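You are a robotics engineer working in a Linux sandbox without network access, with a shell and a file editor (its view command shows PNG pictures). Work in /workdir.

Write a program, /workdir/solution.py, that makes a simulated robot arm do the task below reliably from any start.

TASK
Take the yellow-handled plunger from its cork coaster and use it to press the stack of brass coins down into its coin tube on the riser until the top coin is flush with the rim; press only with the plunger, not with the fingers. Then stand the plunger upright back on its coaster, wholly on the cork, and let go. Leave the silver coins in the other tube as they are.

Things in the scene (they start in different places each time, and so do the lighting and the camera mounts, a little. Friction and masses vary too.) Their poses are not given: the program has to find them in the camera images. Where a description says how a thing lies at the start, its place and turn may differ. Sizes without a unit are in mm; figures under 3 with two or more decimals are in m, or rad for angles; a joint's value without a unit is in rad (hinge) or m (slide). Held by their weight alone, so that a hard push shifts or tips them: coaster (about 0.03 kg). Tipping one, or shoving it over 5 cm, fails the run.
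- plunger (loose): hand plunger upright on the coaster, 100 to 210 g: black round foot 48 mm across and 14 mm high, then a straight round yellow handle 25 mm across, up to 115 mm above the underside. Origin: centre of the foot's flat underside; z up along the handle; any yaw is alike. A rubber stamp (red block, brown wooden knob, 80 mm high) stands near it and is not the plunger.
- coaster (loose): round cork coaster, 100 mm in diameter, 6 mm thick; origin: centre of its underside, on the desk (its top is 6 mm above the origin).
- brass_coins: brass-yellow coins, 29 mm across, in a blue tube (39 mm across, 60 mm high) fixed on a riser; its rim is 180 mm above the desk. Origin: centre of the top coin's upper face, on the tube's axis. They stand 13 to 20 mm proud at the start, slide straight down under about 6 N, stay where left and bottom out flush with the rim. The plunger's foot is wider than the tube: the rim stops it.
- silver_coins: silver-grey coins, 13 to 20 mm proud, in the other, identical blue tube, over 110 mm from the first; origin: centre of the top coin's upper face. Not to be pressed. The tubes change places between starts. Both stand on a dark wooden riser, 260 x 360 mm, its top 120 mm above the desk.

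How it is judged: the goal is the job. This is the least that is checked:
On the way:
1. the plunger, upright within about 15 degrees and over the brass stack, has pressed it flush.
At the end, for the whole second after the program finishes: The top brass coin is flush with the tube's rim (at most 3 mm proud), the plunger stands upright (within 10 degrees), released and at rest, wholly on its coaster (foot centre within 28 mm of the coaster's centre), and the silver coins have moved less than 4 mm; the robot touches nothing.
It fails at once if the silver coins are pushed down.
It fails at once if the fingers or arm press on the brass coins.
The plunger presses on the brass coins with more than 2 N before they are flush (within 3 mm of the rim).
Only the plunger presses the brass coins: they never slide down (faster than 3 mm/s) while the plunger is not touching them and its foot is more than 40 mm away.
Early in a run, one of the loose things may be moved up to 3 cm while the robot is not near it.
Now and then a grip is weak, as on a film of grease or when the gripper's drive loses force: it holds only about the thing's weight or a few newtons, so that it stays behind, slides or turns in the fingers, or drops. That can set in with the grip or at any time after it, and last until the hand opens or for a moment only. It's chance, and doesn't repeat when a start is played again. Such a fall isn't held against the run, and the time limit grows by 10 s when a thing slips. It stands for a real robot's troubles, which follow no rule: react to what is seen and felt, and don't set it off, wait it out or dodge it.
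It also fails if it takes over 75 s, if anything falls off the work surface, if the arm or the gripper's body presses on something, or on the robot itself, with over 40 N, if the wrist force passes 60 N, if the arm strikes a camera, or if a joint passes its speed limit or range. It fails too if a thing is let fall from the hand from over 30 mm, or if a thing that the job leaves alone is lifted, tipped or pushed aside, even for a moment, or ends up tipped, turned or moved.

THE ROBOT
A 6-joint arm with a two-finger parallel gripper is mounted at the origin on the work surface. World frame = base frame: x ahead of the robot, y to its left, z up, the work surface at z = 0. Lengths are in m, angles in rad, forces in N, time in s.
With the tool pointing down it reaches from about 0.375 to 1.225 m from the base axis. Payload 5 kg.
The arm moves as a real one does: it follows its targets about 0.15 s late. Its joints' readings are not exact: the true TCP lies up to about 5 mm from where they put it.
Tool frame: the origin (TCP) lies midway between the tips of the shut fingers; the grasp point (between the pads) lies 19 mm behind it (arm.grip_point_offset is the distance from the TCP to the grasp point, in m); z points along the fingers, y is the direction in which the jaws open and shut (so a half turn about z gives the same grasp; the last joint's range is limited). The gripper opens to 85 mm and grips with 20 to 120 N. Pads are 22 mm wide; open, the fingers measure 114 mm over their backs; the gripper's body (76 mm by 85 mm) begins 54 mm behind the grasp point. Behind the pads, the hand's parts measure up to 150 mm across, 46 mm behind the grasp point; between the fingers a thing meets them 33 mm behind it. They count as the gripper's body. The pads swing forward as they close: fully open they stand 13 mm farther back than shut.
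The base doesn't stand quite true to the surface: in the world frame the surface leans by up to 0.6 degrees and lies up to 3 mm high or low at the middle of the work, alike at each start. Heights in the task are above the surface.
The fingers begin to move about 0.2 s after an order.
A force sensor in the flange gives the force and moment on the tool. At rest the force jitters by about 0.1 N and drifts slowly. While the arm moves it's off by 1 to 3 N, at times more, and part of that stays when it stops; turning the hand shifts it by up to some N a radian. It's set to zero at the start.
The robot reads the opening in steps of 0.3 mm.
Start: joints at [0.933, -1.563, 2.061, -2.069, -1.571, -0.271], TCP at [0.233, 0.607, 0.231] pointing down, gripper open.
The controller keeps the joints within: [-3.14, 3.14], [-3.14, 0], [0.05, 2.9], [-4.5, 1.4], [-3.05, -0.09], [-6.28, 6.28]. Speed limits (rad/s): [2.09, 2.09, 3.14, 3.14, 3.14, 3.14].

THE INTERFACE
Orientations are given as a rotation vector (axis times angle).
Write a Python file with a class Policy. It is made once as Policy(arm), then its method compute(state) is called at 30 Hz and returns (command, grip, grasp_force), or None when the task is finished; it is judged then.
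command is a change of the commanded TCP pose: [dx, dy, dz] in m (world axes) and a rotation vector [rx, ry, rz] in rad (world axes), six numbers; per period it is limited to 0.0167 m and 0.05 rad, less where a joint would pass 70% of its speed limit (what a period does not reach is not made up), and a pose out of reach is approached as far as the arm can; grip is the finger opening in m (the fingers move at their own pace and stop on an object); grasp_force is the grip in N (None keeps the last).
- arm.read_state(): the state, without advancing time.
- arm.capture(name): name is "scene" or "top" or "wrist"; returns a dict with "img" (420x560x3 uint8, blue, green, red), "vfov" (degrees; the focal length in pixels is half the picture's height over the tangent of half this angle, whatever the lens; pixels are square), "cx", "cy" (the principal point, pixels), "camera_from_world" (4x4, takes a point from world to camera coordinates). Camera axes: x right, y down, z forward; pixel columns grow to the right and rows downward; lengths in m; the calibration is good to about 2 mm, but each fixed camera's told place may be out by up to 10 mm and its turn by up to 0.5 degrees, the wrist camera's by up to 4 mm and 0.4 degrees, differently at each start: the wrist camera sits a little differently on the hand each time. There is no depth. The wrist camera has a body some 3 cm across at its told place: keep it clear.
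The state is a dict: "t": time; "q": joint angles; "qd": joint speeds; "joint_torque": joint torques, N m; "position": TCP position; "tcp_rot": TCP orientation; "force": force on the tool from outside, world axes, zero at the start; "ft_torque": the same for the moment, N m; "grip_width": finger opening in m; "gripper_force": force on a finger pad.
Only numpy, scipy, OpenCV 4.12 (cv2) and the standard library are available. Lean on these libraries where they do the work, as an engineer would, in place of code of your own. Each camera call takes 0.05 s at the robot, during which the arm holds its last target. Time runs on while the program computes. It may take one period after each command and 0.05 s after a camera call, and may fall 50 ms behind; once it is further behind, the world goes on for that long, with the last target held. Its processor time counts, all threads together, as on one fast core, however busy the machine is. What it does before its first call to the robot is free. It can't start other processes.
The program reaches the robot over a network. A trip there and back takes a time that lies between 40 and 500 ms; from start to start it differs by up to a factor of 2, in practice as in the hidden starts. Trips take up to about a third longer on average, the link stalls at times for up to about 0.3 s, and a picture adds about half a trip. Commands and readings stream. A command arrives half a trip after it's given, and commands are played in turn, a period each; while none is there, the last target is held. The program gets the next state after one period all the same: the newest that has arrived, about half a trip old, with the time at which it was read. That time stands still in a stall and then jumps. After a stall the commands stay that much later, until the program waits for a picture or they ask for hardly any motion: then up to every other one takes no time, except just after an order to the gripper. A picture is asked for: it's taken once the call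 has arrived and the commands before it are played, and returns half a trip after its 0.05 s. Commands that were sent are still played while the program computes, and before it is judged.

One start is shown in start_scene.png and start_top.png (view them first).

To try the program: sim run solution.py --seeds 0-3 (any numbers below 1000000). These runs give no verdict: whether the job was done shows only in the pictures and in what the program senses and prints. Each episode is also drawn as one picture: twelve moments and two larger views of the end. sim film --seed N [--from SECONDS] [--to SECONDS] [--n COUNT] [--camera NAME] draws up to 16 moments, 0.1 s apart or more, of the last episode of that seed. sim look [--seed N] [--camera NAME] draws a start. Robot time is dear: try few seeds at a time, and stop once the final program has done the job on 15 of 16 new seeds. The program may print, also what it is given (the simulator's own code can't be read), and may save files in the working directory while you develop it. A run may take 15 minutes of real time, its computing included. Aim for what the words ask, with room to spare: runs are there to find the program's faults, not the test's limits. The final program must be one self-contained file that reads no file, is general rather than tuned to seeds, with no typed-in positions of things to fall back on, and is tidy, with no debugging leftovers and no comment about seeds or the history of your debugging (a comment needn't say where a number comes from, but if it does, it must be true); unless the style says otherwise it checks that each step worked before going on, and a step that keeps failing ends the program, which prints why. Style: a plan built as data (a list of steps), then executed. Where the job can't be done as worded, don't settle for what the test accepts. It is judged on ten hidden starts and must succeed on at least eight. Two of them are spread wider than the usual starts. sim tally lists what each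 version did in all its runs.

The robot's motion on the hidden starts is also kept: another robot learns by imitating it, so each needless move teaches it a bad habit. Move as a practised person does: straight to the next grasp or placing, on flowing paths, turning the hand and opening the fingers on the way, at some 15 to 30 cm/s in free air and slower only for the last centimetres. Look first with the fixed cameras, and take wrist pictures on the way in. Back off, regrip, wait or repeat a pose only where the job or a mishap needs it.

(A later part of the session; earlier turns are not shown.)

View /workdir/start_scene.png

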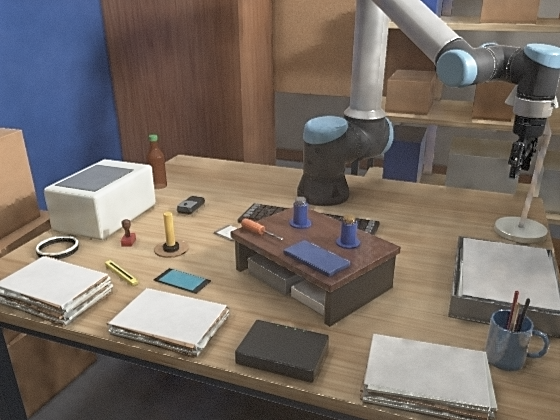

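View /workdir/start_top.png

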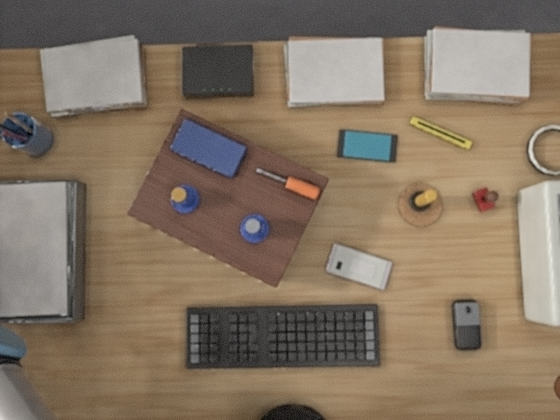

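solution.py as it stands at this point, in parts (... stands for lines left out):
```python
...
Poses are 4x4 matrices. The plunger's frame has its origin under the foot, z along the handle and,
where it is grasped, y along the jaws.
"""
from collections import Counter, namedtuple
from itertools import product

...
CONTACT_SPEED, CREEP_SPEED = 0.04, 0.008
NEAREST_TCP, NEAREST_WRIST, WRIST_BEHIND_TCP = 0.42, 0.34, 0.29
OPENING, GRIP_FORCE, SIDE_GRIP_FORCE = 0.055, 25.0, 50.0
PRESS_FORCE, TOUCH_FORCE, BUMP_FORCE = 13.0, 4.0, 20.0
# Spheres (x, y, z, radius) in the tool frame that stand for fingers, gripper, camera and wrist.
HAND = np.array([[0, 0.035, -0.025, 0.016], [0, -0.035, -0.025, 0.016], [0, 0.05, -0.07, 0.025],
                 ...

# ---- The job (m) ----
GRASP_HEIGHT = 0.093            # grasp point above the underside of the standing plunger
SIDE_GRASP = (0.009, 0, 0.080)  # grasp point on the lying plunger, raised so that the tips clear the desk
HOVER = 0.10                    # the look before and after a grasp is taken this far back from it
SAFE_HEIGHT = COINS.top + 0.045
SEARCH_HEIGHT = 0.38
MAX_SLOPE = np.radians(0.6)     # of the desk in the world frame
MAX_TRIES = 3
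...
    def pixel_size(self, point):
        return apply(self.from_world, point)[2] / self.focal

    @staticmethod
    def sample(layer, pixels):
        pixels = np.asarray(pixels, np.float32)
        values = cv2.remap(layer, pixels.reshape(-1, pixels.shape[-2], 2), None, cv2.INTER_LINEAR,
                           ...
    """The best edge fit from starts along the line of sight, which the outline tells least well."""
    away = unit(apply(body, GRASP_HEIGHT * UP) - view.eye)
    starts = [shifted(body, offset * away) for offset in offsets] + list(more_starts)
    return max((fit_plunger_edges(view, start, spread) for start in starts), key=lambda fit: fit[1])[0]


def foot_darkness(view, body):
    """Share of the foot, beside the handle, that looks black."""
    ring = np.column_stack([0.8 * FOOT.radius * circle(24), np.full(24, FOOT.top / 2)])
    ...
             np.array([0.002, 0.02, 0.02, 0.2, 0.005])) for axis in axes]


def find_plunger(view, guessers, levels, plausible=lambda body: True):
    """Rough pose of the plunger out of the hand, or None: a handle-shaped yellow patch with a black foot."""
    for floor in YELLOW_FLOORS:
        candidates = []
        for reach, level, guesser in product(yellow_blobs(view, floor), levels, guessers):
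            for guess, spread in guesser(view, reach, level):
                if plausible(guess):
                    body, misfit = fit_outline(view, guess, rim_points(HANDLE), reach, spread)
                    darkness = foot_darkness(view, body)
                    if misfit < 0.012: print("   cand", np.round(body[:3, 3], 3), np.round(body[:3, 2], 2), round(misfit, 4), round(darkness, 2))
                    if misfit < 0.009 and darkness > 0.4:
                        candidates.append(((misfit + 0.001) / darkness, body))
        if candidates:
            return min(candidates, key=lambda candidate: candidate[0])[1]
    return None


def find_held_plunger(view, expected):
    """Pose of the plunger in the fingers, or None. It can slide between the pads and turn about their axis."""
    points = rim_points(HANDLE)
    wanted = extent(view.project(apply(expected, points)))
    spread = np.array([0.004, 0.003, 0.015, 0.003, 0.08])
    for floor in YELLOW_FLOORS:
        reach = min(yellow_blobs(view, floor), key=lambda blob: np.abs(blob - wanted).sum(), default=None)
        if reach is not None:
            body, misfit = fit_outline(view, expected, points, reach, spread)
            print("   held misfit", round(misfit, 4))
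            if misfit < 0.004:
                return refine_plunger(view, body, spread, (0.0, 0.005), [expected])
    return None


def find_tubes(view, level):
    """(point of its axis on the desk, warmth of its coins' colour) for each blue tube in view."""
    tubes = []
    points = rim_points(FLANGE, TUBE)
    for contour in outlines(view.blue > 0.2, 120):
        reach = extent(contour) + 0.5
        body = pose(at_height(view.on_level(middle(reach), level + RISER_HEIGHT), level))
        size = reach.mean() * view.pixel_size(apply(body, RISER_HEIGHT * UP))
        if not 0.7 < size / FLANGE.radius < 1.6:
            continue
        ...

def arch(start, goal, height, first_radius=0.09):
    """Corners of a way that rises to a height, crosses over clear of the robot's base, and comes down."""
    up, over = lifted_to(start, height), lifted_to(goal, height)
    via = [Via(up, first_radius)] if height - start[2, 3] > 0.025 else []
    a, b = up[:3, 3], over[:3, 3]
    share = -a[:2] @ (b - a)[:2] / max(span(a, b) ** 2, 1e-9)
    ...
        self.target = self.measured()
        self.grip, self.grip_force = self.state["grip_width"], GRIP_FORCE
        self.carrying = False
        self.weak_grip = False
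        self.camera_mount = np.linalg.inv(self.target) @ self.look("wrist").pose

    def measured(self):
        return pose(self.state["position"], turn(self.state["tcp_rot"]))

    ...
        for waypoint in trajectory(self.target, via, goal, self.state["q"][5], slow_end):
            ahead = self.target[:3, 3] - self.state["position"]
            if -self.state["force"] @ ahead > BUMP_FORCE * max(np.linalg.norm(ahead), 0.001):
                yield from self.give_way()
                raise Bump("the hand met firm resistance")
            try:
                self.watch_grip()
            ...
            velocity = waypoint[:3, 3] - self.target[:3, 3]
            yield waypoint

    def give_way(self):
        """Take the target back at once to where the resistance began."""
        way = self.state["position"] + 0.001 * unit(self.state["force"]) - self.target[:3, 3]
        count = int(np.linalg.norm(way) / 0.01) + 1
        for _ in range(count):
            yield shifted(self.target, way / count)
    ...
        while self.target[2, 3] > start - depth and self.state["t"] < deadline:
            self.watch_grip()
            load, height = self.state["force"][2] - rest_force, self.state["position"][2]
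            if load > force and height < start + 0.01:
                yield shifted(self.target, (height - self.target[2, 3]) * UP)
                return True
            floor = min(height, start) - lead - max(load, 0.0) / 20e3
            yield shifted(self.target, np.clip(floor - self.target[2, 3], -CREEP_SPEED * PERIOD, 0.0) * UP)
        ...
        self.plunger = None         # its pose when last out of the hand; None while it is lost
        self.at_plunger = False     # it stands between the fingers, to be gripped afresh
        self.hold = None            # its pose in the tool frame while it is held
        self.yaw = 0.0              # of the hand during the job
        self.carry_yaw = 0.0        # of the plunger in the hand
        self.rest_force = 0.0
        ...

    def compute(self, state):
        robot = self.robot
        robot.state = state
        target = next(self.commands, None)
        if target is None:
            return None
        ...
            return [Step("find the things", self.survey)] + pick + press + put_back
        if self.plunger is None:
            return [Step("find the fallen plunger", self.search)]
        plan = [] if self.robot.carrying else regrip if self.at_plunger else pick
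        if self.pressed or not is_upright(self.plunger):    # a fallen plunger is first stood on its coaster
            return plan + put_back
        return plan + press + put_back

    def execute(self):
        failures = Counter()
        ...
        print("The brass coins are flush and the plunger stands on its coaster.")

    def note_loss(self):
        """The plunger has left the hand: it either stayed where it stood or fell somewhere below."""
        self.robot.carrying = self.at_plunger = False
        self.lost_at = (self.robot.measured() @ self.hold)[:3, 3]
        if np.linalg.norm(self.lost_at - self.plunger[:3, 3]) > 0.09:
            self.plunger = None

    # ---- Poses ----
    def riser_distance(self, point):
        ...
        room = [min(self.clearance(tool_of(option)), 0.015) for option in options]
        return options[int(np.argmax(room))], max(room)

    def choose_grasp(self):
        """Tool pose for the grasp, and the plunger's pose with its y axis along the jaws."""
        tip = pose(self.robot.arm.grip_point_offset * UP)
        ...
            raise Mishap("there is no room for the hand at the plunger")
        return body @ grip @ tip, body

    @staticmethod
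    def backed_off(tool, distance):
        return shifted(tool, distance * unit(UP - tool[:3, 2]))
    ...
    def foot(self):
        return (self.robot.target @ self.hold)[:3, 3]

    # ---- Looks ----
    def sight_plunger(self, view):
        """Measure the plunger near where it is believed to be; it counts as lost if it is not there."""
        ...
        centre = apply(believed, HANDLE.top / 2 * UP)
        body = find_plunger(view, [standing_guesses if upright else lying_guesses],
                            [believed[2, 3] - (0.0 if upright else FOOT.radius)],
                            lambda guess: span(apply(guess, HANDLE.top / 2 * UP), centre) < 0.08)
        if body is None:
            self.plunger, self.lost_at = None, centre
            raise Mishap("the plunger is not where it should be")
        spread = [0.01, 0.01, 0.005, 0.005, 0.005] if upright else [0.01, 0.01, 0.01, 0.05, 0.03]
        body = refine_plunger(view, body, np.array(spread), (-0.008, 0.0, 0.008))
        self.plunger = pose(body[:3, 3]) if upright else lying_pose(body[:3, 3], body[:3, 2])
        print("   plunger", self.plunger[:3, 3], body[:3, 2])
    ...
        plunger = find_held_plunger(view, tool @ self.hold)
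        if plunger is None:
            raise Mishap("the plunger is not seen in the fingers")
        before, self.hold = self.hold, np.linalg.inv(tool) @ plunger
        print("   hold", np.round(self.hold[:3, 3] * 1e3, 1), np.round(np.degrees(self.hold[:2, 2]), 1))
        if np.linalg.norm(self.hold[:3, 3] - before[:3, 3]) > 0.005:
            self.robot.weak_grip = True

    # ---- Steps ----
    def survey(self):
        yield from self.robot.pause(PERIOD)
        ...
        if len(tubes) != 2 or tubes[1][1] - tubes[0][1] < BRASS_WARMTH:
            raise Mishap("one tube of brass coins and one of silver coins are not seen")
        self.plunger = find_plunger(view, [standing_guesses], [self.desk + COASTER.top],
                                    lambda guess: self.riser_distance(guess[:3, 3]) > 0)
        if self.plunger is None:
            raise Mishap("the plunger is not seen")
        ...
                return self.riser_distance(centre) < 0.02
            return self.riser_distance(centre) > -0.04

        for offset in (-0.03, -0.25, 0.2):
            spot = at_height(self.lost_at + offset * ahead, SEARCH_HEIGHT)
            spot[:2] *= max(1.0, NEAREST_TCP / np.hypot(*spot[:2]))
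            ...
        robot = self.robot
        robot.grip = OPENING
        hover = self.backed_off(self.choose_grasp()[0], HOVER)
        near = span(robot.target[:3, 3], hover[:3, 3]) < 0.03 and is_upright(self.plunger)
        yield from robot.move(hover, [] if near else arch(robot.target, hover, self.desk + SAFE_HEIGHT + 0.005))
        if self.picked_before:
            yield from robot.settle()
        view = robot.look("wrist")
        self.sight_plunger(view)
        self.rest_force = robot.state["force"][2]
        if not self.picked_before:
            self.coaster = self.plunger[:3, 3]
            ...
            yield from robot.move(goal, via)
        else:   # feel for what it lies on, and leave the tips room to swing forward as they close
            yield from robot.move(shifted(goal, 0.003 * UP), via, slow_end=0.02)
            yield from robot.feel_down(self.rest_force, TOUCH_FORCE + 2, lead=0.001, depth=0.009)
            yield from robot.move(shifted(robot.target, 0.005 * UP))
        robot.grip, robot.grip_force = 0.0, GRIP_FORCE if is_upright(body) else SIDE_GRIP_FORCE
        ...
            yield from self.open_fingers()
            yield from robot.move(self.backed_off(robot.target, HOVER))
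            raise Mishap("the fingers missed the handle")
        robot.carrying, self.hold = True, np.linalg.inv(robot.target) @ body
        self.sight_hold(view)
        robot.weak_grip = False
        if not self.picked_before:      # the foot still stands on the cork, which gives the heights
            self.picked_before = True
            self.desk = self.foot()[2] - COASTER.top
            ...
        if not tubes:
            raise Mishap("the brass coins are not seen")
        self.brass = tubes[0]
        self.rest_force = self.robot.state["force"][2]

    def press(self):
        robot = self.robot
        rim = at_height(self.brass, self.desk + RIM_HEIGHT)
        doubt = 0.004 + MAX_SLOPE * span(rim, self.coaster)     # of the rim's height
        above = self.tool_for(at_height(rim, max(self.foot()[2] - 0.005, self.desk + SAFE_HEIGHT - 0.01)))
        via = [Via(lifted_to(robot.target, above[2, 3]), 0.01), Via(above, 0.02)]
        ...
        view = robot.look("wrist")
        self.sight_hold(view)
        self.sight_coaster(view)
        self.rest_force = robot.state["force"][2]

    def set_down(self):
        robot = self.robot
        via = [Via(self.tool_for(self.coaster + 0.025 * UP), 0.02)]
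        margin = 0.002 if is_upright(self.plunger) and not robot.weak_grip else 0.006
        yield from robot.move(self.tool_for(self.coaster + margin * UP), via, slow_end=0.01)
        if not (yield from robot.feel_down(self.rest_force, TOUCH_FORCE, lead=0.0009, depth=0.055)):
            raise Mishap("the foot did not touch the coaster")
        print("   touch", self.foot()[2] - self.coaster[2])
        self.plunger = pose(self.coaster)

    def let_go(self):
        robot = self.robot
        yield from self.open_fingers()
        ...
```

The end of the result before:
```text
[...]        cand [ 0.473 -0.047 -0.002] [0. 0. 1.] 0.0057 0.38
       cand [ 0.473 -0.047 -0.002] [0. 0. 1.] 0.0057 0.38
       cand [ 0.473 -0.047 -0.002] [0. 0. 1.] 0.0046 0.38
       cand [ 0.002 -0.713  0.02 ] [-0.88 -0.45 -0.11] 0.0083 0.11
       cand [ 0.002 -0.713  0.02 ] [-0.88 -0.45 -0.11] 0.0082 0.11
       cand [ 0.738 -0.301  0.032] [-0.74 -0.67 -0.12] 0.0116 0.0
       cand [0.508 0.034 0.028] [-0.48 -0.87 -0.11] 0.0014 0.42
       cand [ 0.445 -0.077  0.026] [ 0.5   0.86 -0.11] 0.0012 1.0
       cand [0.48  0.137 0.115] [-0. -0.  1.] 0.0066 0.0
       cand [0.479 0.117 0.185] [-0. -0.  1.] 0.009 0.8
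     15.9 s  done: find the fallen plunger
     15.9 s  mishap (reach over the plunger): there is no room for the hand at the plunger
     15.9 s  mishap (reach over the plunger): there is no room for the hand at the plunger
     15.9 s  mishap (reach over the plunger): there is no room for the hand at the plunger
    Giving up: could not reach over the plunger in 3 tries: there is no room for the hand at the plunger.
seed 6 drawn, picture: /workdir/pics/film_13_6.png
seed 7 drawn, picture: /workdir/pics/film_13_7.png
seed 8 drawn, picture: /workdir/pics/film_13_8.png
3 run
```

View /workdir/pics/film_13_7.png

View /workdir/pics/film_13_8.png

```bash
cd /workdir; cat > pv.py <<'E'
import pickle,sys,cv2,numpy as np
im=[]
for a in sys.argv[1:]:
    k,idx=a.split(':');log,pics=pickle.load(open(f'data/r{k}.pkl','rb'))
    im+=[pics[int(i)][1]['img'] for i in idx.split(',')]
while len(im)%4: im.append(im[0]*0)
cv2.imwrite('pics/v.png',np.vstack([np.hstack(im[i:i+4]) for i in range(0,len(im),4)]))
E
python3 pv.py 244119:5,6,7,8,9,10,11,14 687607:3,4,5,6
```

View /workdir/pics/v.png

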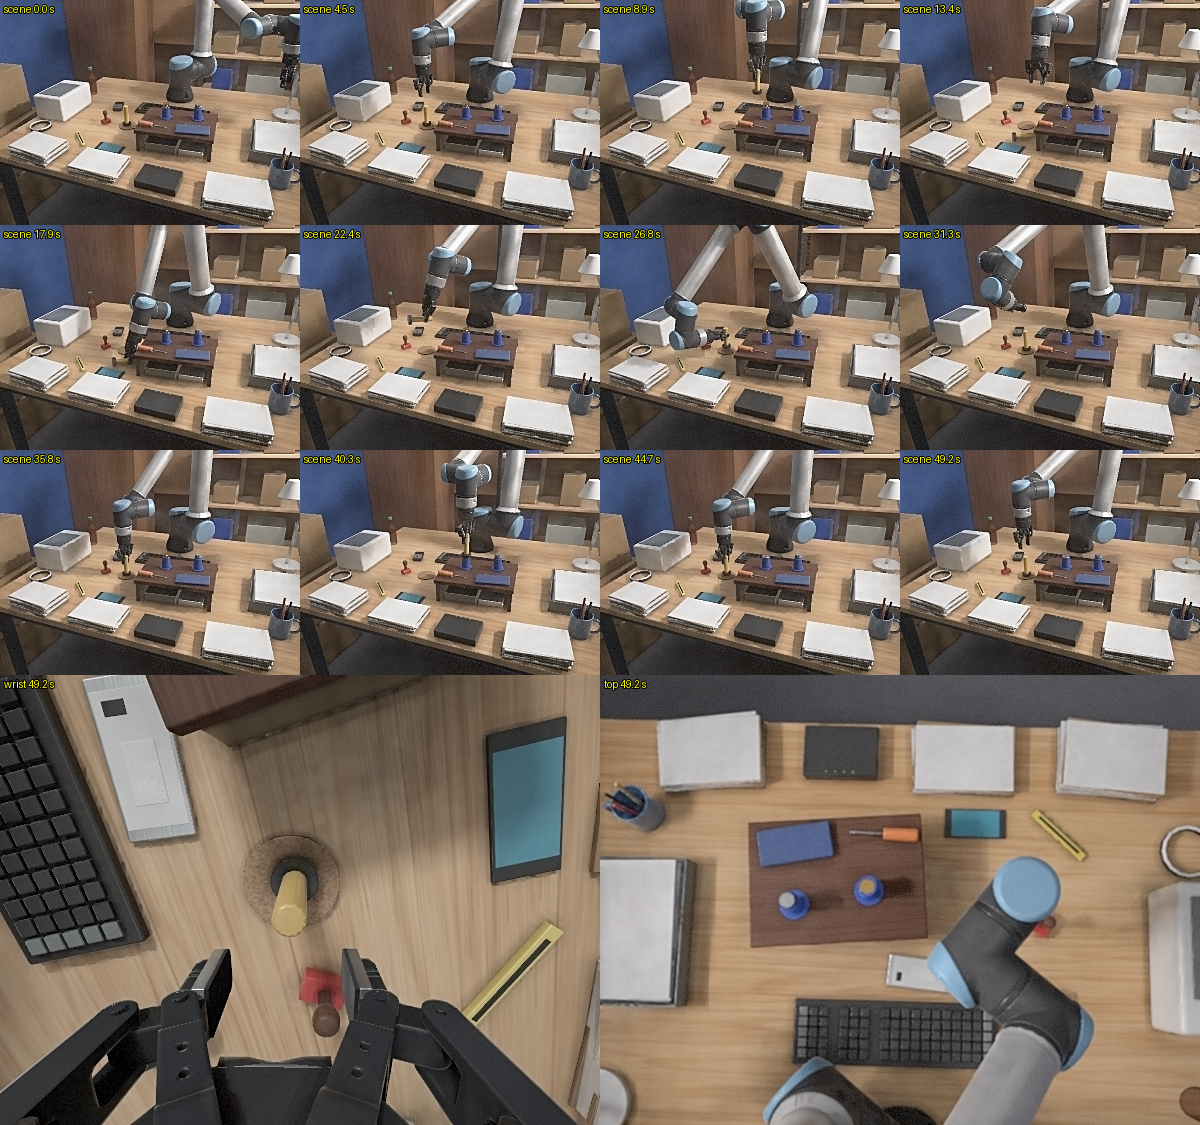

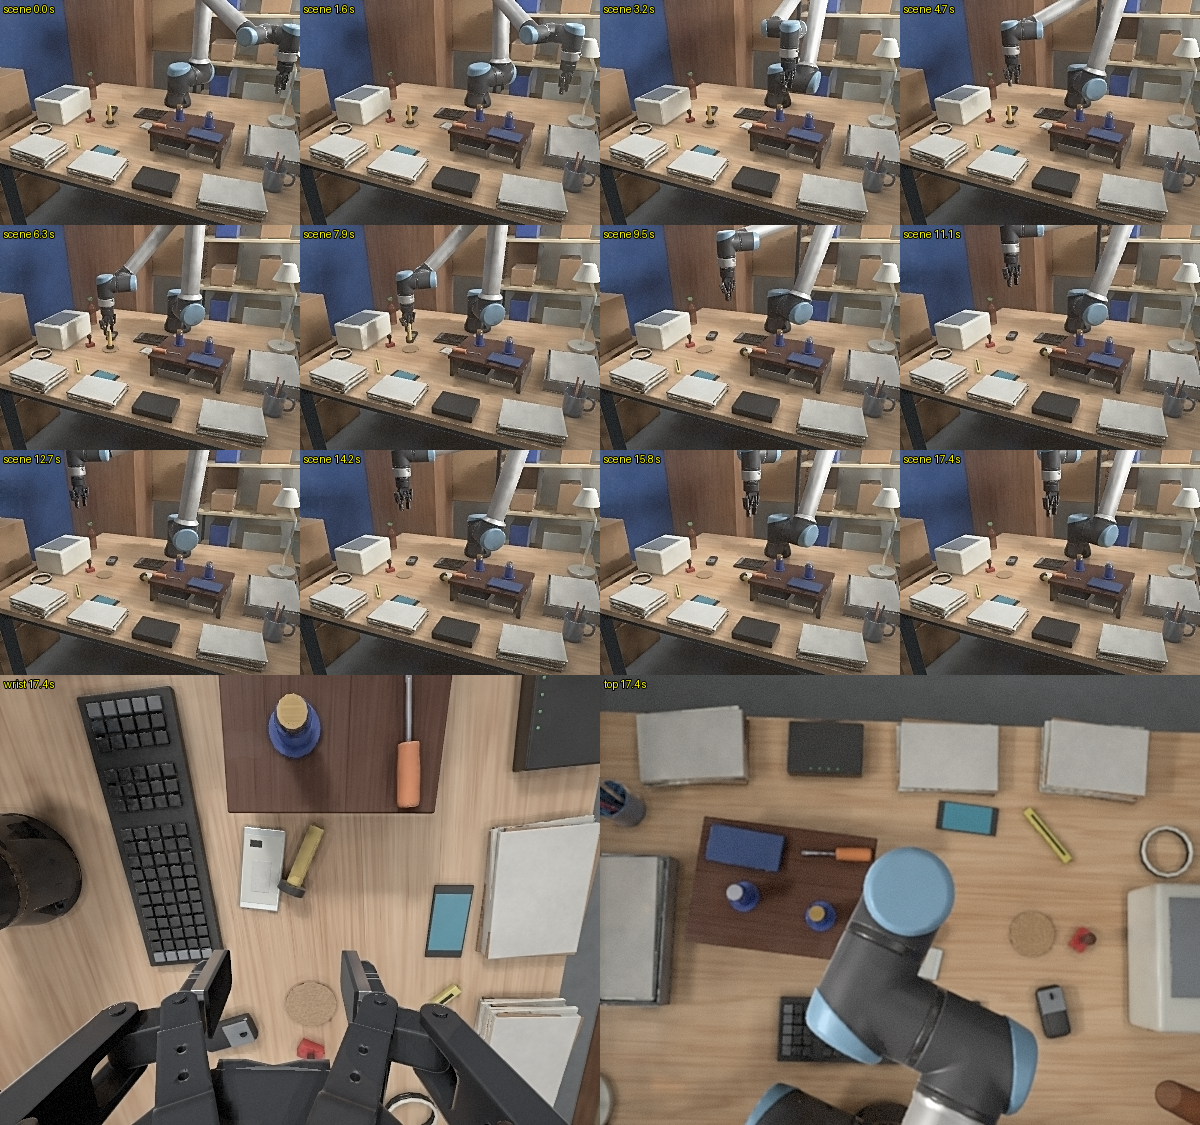

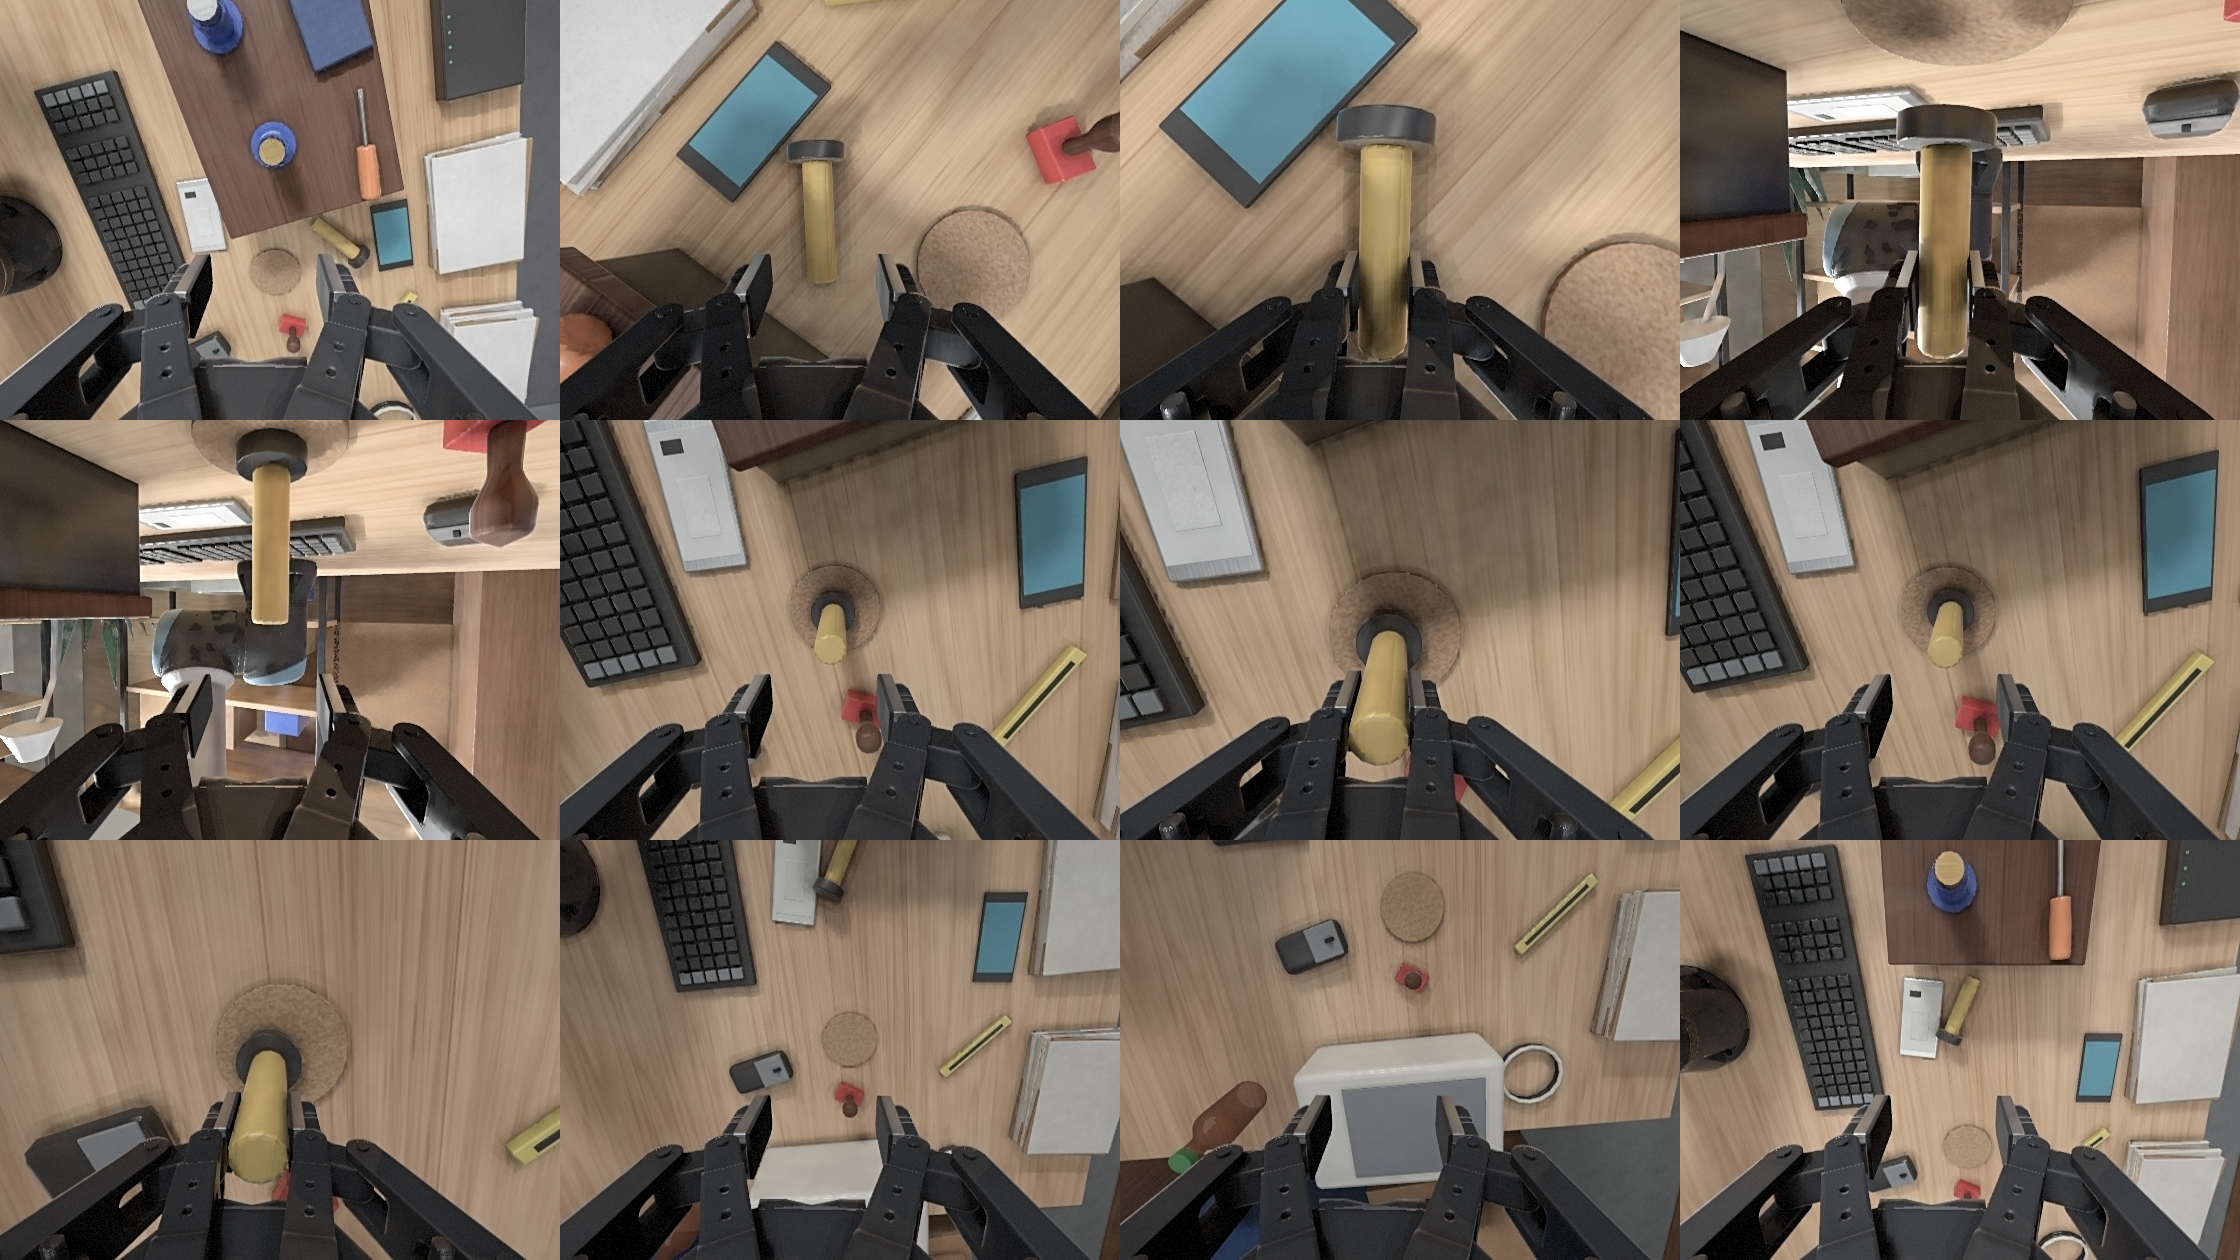

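```bash
cd /workdir; python3 - <<'E'
s=open('solution.py').read()
def rep(a,b):
    global s
    assert s.count(a)==1,(s.count(a),a)
    s=s.replace(a,b)
def between(a,b,new):
    global s
    i=s.index(a); j=s.index(b,i); s=s[:i]+new+s[j:]
rep("Counter, namedtuple","Counter, deque, namedtuple")
rep("key=lambda fit: fit[1])[0]\n\n\ndef foot","key=lambda fit: fit[1])\n\n\ndef foot")
rep("body = refine_plunger(view, body, np.array(spread)","body, _ = refine_plunger(view, body, np.array(spread)")
rep("def find_plunger(view, guessers, levels, plausible=lambda body: True):","def find_plunger(view, guessers, levels, plausible, tolerance=0.003):")
rep("if misfit < 0.009 and darkness","if misfit < tolerance and darkness")
rep("self.riser_distance(guess[:3, 3]) > 0)","self.riser_distance(guess[:3, 3]) > 0, tolerance=0.009)")
between("    spread = np.array([0.004, 0.003, 0.015, 0.003, 0.08])","def find_tubes",'''    for floor in YELLOW_FLOORS:
        reach = min(yellow_blobs(view, floor), key=lambda blob: np.abs(blob - wanted).sum(), default=None)
        if reach is None:
            continue
        fits = []
        # A small turn looks much like a small slide, so a turn must earn its place by a better fit.
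        for turn_spread, credit in ((0.001, 1.0), (0.08, 0.96)):
            spread = np.array([0.004, 0.003, 0.015, 0.003, turn_spread])
            body, misfit = fit_outline(view, expected, points, reach, spread)
            if misfit < 0.004:
                body, score = refine_plunger(view, body, spread, (0.0, 0.005), [expected])
                fits.append((score * credit, body))
                print("   held", round(misfit, 4), round(score, 3), np.round((np.linalg.inv(expected) @ body)[:3, 3] * 1e3, 1))
        if fits:
            return max(fits, key=lambda fit: fit[0])[1]
    return None


''')
rep('''    up, over = lifted_to(start, height), lifted_to(goal, height)
''','''    if span(start[:3, 3], goal[:3, 3]) < 0.03 and np.linalg.norm(turn_between(start, goal)) < 0.3:
        return []
    up, over = lifted_to(start, height), lifted_to(goal, height)
''')
rep('''        near = span(robot.target[:3, 3], hover[:3, 3]) < 0.03 and is_upright(self.plunger)
        yield from robot.move(hover, [] if near else arch(''','''        yield from robot.move(hover, arch(''')
rep('''                yield from self.give_way()
''','''                yield from self.give_way(self.state["position"] + 0.001 * unit(self.state["force"]))
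''')
between("    def give_way","        count = int",'''    def give_way(self, position):
        """Take the target back at once to where a resistance was felt."""
        way = position - self.target[:3, 3]
''')
rep('''            if load > force and height < start + 0.01:
                yield shifted(self.target, (height - self.target[2, 3]) * UP)
''','''            caught_up = height < start + 0.002      # until then the arm's motion disturbs the force reading
            if load > (force if caught_up else PRESS_FORCE):
                yield from self.give_way(at_height(self.target[:3, 3], height))
''')
rep('''        self.weak_grip = False
        self.camera_mount''','''        self.weak_grip = False
        self.recent_loads = deque([0.0], maxlen=25)
        self.camera_mount''')
rep('''    def measured(self):''','''    def update(self, state):
        self.state = state
        self.recent_loads.append(state["force"][2])

    def free_load(self):
        """The vertical force reading with nothing touched, from the last stretch in free air."""
        return np.median(self.recent_loads)

    def measured(self):''')
rep("        robot.state = state\n","        robot.update(state)\n")
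s=s.replace('self.rest_force = robot.state["force"][2]','self.rest_force = robot.free_load()').replace('self.rest_force = self.robot.state["force"][2]','self.rest_force = self.robot.free_load()')
rep("13.0, 4.0, 20.0","13.0, 4.5, 20.0")
rep('''SIDE_GRASP = (0.009, 0, 0.080)  # grasp point on the lying plunger, raised so that the tips clear the desk
''','')
rep("SEARCH_HEIGHT = 0.38","SEARCH_HEIGHT = 0.42")
rep("for offset in (-0.03, -0.25, 0.2):","for offset in (0.04, 0.28, -0.22):")
# plan
rep('''        plan = [] if self.robot.carrying else regrip if self.at_plunger else pick
        if self.pressed or not is_upright(self.plunger):    # a fallen plunger is first stood on its coaster
            return plan + put_back
        return plan + press + put_back
''','''        take = [] if self.robot.carrying else regrip if self.at_plunger else pick
        if is_upright(self.plunger):
            return take + ([] if self.pressed else press) + put_back
        if take:
            return take     # what follows depends on the grasp there was room for
        if self.held_crosswise():
            return [Step("lay the plunger where there is room", self.lay_down)]
        return put_back     # a fallen plunger is stood on its coaster, and the job goes on from there
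''')
rep('''        if np.linalg.norm(self.lost_at - self.plunger[:3, 3]) > 0.09:
            self.plunger = None
''','''        rests = (self.plunger, pose(self.coaster))
        self.plunger = next((rest for rest in rests if np.linalg.norm(self.lost_at - rest[:3, 3]) < 0.09), None)
''')
rep('''it either stayed where it stood or fell somewhere below''','''it is looked for where it can rest nearby, else searched for''')
between("    def choose_grasp","    @staticmethod\n    def backed_off",'''    def grasp_pose(self, body, point, slant=0.0):
        """Tool pose for a grasp at a point of the plunger, the hand slanted from its axis (degrees)."""
        grip = pose(point, oriented(0.0, np.radians(slant)) @ FLIP)
        return body @ grip @ pose(self.robot.arm.grip_point_offset * UP)

    def choose_grasp(self):
        """Tool pose for the grasp, and the plunger's pose with its y axis along the jaws."""
        if is_upright(self.plunger):
            bodies = [pose(self.plunger[:3, 3], oriented(self.yaw + np.radians(extra)))
                      for extra in (0, -30, 30, -60, 60, -90)]
            options = [(self.grasp_pose(body, GRASP_HEIGHT * UP), body) for body in bodies]
        else:
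            options = [(self.grasp_pose(self.plunger, *grasp), self.plunger) for grasp in LYING_GRASPS]
        choice, room = self.roomiest(options, lambda option: option[0])
        if room < -0.005:
            raise Mishap("there is no room for the hand at the plunger")
        return choice

    def held_crosswise(self):
        """Whether the hand would have to lie too flat to stand the plunger up."""
        return self.hold[2, 2] > -np.cos(np.radians(85))

''')
rep('''HOVER = 0.10 ''','''# Grasps (point, slant in degrees) of the lying plunger, best first. The point is above the handle's axis, so
# that the tips clear the desk. With the slanted ones it can be stood up; with the others only moved.
LYING_GRASPS = ([((0.009, 0, 0.080), slant) for slant in (52, 60, 44, 68, 76)]
                + [((0.004, 0, along), 96) for along in (0.045, 0.030, 0.065)])
HOVER = 0.10 ''')
rep('''                            lambda guess: span(apply(guess, HANDLE.top / 2 * UP), centre) < 0.08)''','''                            lambda guess: (span(apply(guess, HANDLE.top / 2 * UP), centre) < 0.08
                                           and guess[:3, 2] @ believed[:3, 2] > 0))''')
between("        before, self.hold = self.hold","    # ---- Steps",'''        self.hold = np.linalg.inv(tool) @ plunger
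        print("   hold", np.round(self.hold[:3, 3] * 1e3, 1), np.round(np.degrees(self.hold[:2, 2]), 1))
        if self.slide() > 0.006:
            self.robot.weak_grip = True

''')
rep('''    # ---- Looks ----''','''    def slide(self):
        """How far the foot seems to have moved in the hand since the grasp."""
        return np.linalg.norm(self.hold[:3, 3] - self.first_hold[:3, 3])

    # ---- Looks ----''')
rep('''        self.yaw = 0.0              # of the hand''','''        self.first_hold = None      # the same at the grasp
        self.yaw = 0.0              # of the hand''')
rep('''        robot.carrying, self.hold = True, np.linalg.inv(robot.target) @ body
        self.sight_hold(view)
        robot.weak_grip = False
''','''        self.hold = self.first_hold = np.linalg.inv(robot.target) @ body
        if not self.held_crosswise():
            self.at_plunger = True      # should the look fail, the grasp is made again
            self.sight_hold(view)
        self.first_hold, self.at_plunger = self.hold, False
        robot.carrying, robot.weak_grip = True, False
''')
rep("        margin = 0.002 if is_upright(self.plunger) and not robot.weak_grip else 0.006\n","        margin = 0.002 + min(self.slide(), 0.004) + (0.0 if is_upright(self.plunger) else 0.003)\n")
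rep("doubt = 0.004 + MAX_SLOPE * span(rim, self.coaster)     # of the rim's height","doubt = 0.003 + MAX_SLOPE * span(rim, self.coaster) + min(self.slide(), 0.003)    # of the rim's height")
rep("TOUCH_FORCE + 2, lead=0.001, depth=0.009","TOUCH_FORCE, lead=0.0012, depth=0.009")
rep('''    def let_go(self):''','''    def lay_down(self):
        """Lay the plunger with its foot on the coaster, turned so that a slanted grasp has room."""
        robot = self.robot
        turns = np.radians(sorted(range(-180, 180, 20), key=abs))
        bodies = [lying_pose(self.coaster + FOOT.radius * UP,
                             oriented(bearing(self.plunger[:3, 2]) + extra, LYING_SLOPE)[:, 0]) for extra in turns]
        body, _ = self.roomiest(bodies, lambda option: self.grasp_pose(option, *LYING_GRASPS[0]))
        goal = shifted(body @ np.linalg.inv(self.hold), 0.008 * UP)
        yield from robot.move(goal, arch(robot.target, goal, self.desk + SAFE_HEIGHT + 0.02), slow_end=0.02)
        if not (yield from robot.feel_down(robot.free_load(), TOUCH_FORCE, lead=0.0012, depth=0.025)):
            raise Mishap("the plunger did not touch down")
        self.plunger = body
        yield from self.open_fingers()
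        yield from robot.move(self.backed_off(robot.target, HOVER))

    def let_go(self):''')
open('solution.py','w').write(s)
E
cat > t3.py <<'E'
import pickle,numpy as np,solution as S,glob,time,io,contextlib
np.set_printoptions(precision=1,suppress=True)
for f in sorted(glob.glob('data/r*.pkl')):
    log,pics=pickle.load(open(f,'rb'));print(f)
    mount=np.linalg.inv(S.pose(pics[0][2]['position'],S.turn(pics[0][2]['tcp_rot'])))@np.linalg.inv(pics[0][1]['camera_from_world'])
    h=None
    for n,c,st in pics:
        if n!='wrist':continue
        if not .02<st['grip_width']<.03: h=None;continue
        v=S.View(c);tool=v.pose@np.linalg.inv(mount)
        if tool[2,2]>-.99: continue
        if h is None:h=S.pose([0,0,.0743],S.FLIP)
        t=time.time();o=io.StringIO()
        with contextlib.redirect_stdout(o): b=S.find_held_plunger(v,tool@h)
        h=np.linalg.inv(tool)@b;print('  ',h[:3,3]*1e3,np.degrees(h[:2,2]),'%.3f'%(time.time()-t),o.getvalue().replace('\n',''))
E
python3 t3.py
```

```text
data/r195541.pkl
   [ 0.9  0.2 69.6] [-0.  -0.1] 0.046    held 0.0002 0.327 [ 0.9 -0.2  4.7]   held 0.0002 0.33 [ 0.9 -0.2  4.8]
   [ 0.3  0.  73.7] [-0.  -0.1] 0.040    held 0.0002 0.331 [ 0.3 -0.   0.6]   held 0.0002 0.335 [ 0.2 -0.   0.2]
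   [-0.   0.3 73.6] [-0.  -0.2] 0.040    held 0.0002 0.338 [-0.3 -0.3  0.1]   held 0.0002 0.337 [-0.2 -0.3  0.4]
   [ 0.   0.3 74. ] [-0.  -0.3] 0.038    held 0.0003 0.368 [ 0.   0.  -0.5]   held 0.0003 0.37 [-0.   0.  -0.9]
data/r240756.pkl
   [ 0.8 -0.2 71.7] [-0.  -0.4] 0.044    held 0.0006 0.299 [0.8 0.2 2.6]   held 0.0003 0.299 [0.9 0.2 2.7]
   [ 0.7 -0.3 72.1] [-0.  -0.4] 0.041    held 0.0006 0.295 [0.7 0.3 2.2]   held 0.0005 0.294 [0.5 0.3 1.3]
   [ 0.6 -0.2 72.8] [-0.  -0.4] 0.036    held 0.0004 0.294 [-0.1 -0.  -0.7]   held 0.0004 0.293 [-0.1 -0.  -0.6]
   [ 0.5 -0.3 72.4] [-0.1 -0.4] 0.042    held 0.0004 0.346 [-0.1  0.1  0.3]   held 0.0004 0.348 [-0.3  0.1 -0.8]
data/r244119.pkl
   [ 0.4 -1.4 71.4] [ 0.  -0.5] 0.047    held 0.0007 0.319 [0.4 1.4 2.9]   held 0.0004 0.322 [0.2 1.4 1.9]
   [ 0.1 -1.1 72.1] [-0. -1.] 0.043    held 0.0007 0.316 [-0.3 -0.2 -0.6]   held 0.0004 0.321 [-1.1  0.1 -3.8]
   [ 1.3 -1.4 68.5] [ 0.  -0.7] 0.047    held 0.0004 0.319 [1.3 1.4 5.8]   held 0.0003 0.314 [1.4 1.5 6.9]
   [ 0.8 -1.2 69.1] [ 0.  -1.1] 0.044    held 0.0005 0.31 [-0.5 -0.2 -0.5]   held 0.0003 0.319 [-0.7 -0.2 -2.4]
   [ 0.4 -1.8 69.4] [-0.  -0.7] 0.044    held 0.0004 0.336 [-0.4  0.6 -0.3]   held 0.0003 0.341 [-0.8  0.7 -2.2]
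data/r410069.pkl
   [ 1.1 -0.8 69.7] [-0.  -0.5] 0.047    held 0.0003 0.25 [1.1 0.8 4.6]   held 0.0003 0.255 [1.2 0.7 3.5]
   [ 0.1 -0.4 71.2] [-0.  -0.6] 0.044    held 0.0003 0.308 [-1.  -0.4 -1.5]   held 0.0003 0.31 [-1.1 -0.4 -2.5]
   [ 0.9 -0.9 70. ] [-0.1 -0.4] 0.042    held 0.0002 0.317 [0.8 0.5 1.2]   held 0.0002 0.32 [0.6 0.6 0. ]
data/r684229.pkl
   [ 0.2 -0.8 72.4] [-0.  -0.3] 0.044    held 0.0005 0.305 [0.2 0.8 1.9]   held 0.0005 0.311 [0.  0.8 0.8]
   [-0.3 -0.8 73.1] [-0.1 -0.3] 0.041    held 0.0004 0.298 [-0.5 -0.  -0.6]   held 0.0004 0.302 [-0.3  0.1 -1.2]
   [ 0.  -0.7 73. ] [-0.1 -0.4] 0.037    held 0.0003 0.356 [ 0.3 -0.1  0.1]   held 0.0003 0.36 [ 0.  -0.  -1.2]
data/r687607.pkl
   [ 0.9 -1.7 70. ] [-0.  -0.7] 0.050    held 0.0008 0.354 [0.9 1.7 4.3]   held 0.0004 0.359 [0.8 1.7 3.7]
data/r7018.pkl
   [ 0.5 -0.1 70.9] [-0.1 -0.3] 0.041    held 0.0002 0.376 [0.5 0.1 3.4]   held 0.0002 0.381 [0.3 0.1 1.7]
   [ 0.1  0.1 71.7] [-0.2 -0.3] 0.038    held 0.0002 0.36 [-0.4 -0.1 -0.8]   held 0.0002 0.363 [-0.7 -0.  -2.4]
   [ 0.2  0.1 71.7] [-0.3 -0.4] 0.039    held 0.0002 0.423 [ 0.1 -0.  -0. ]   held 0.0002 0.428 [-0.1  0.1 -1.8]
```

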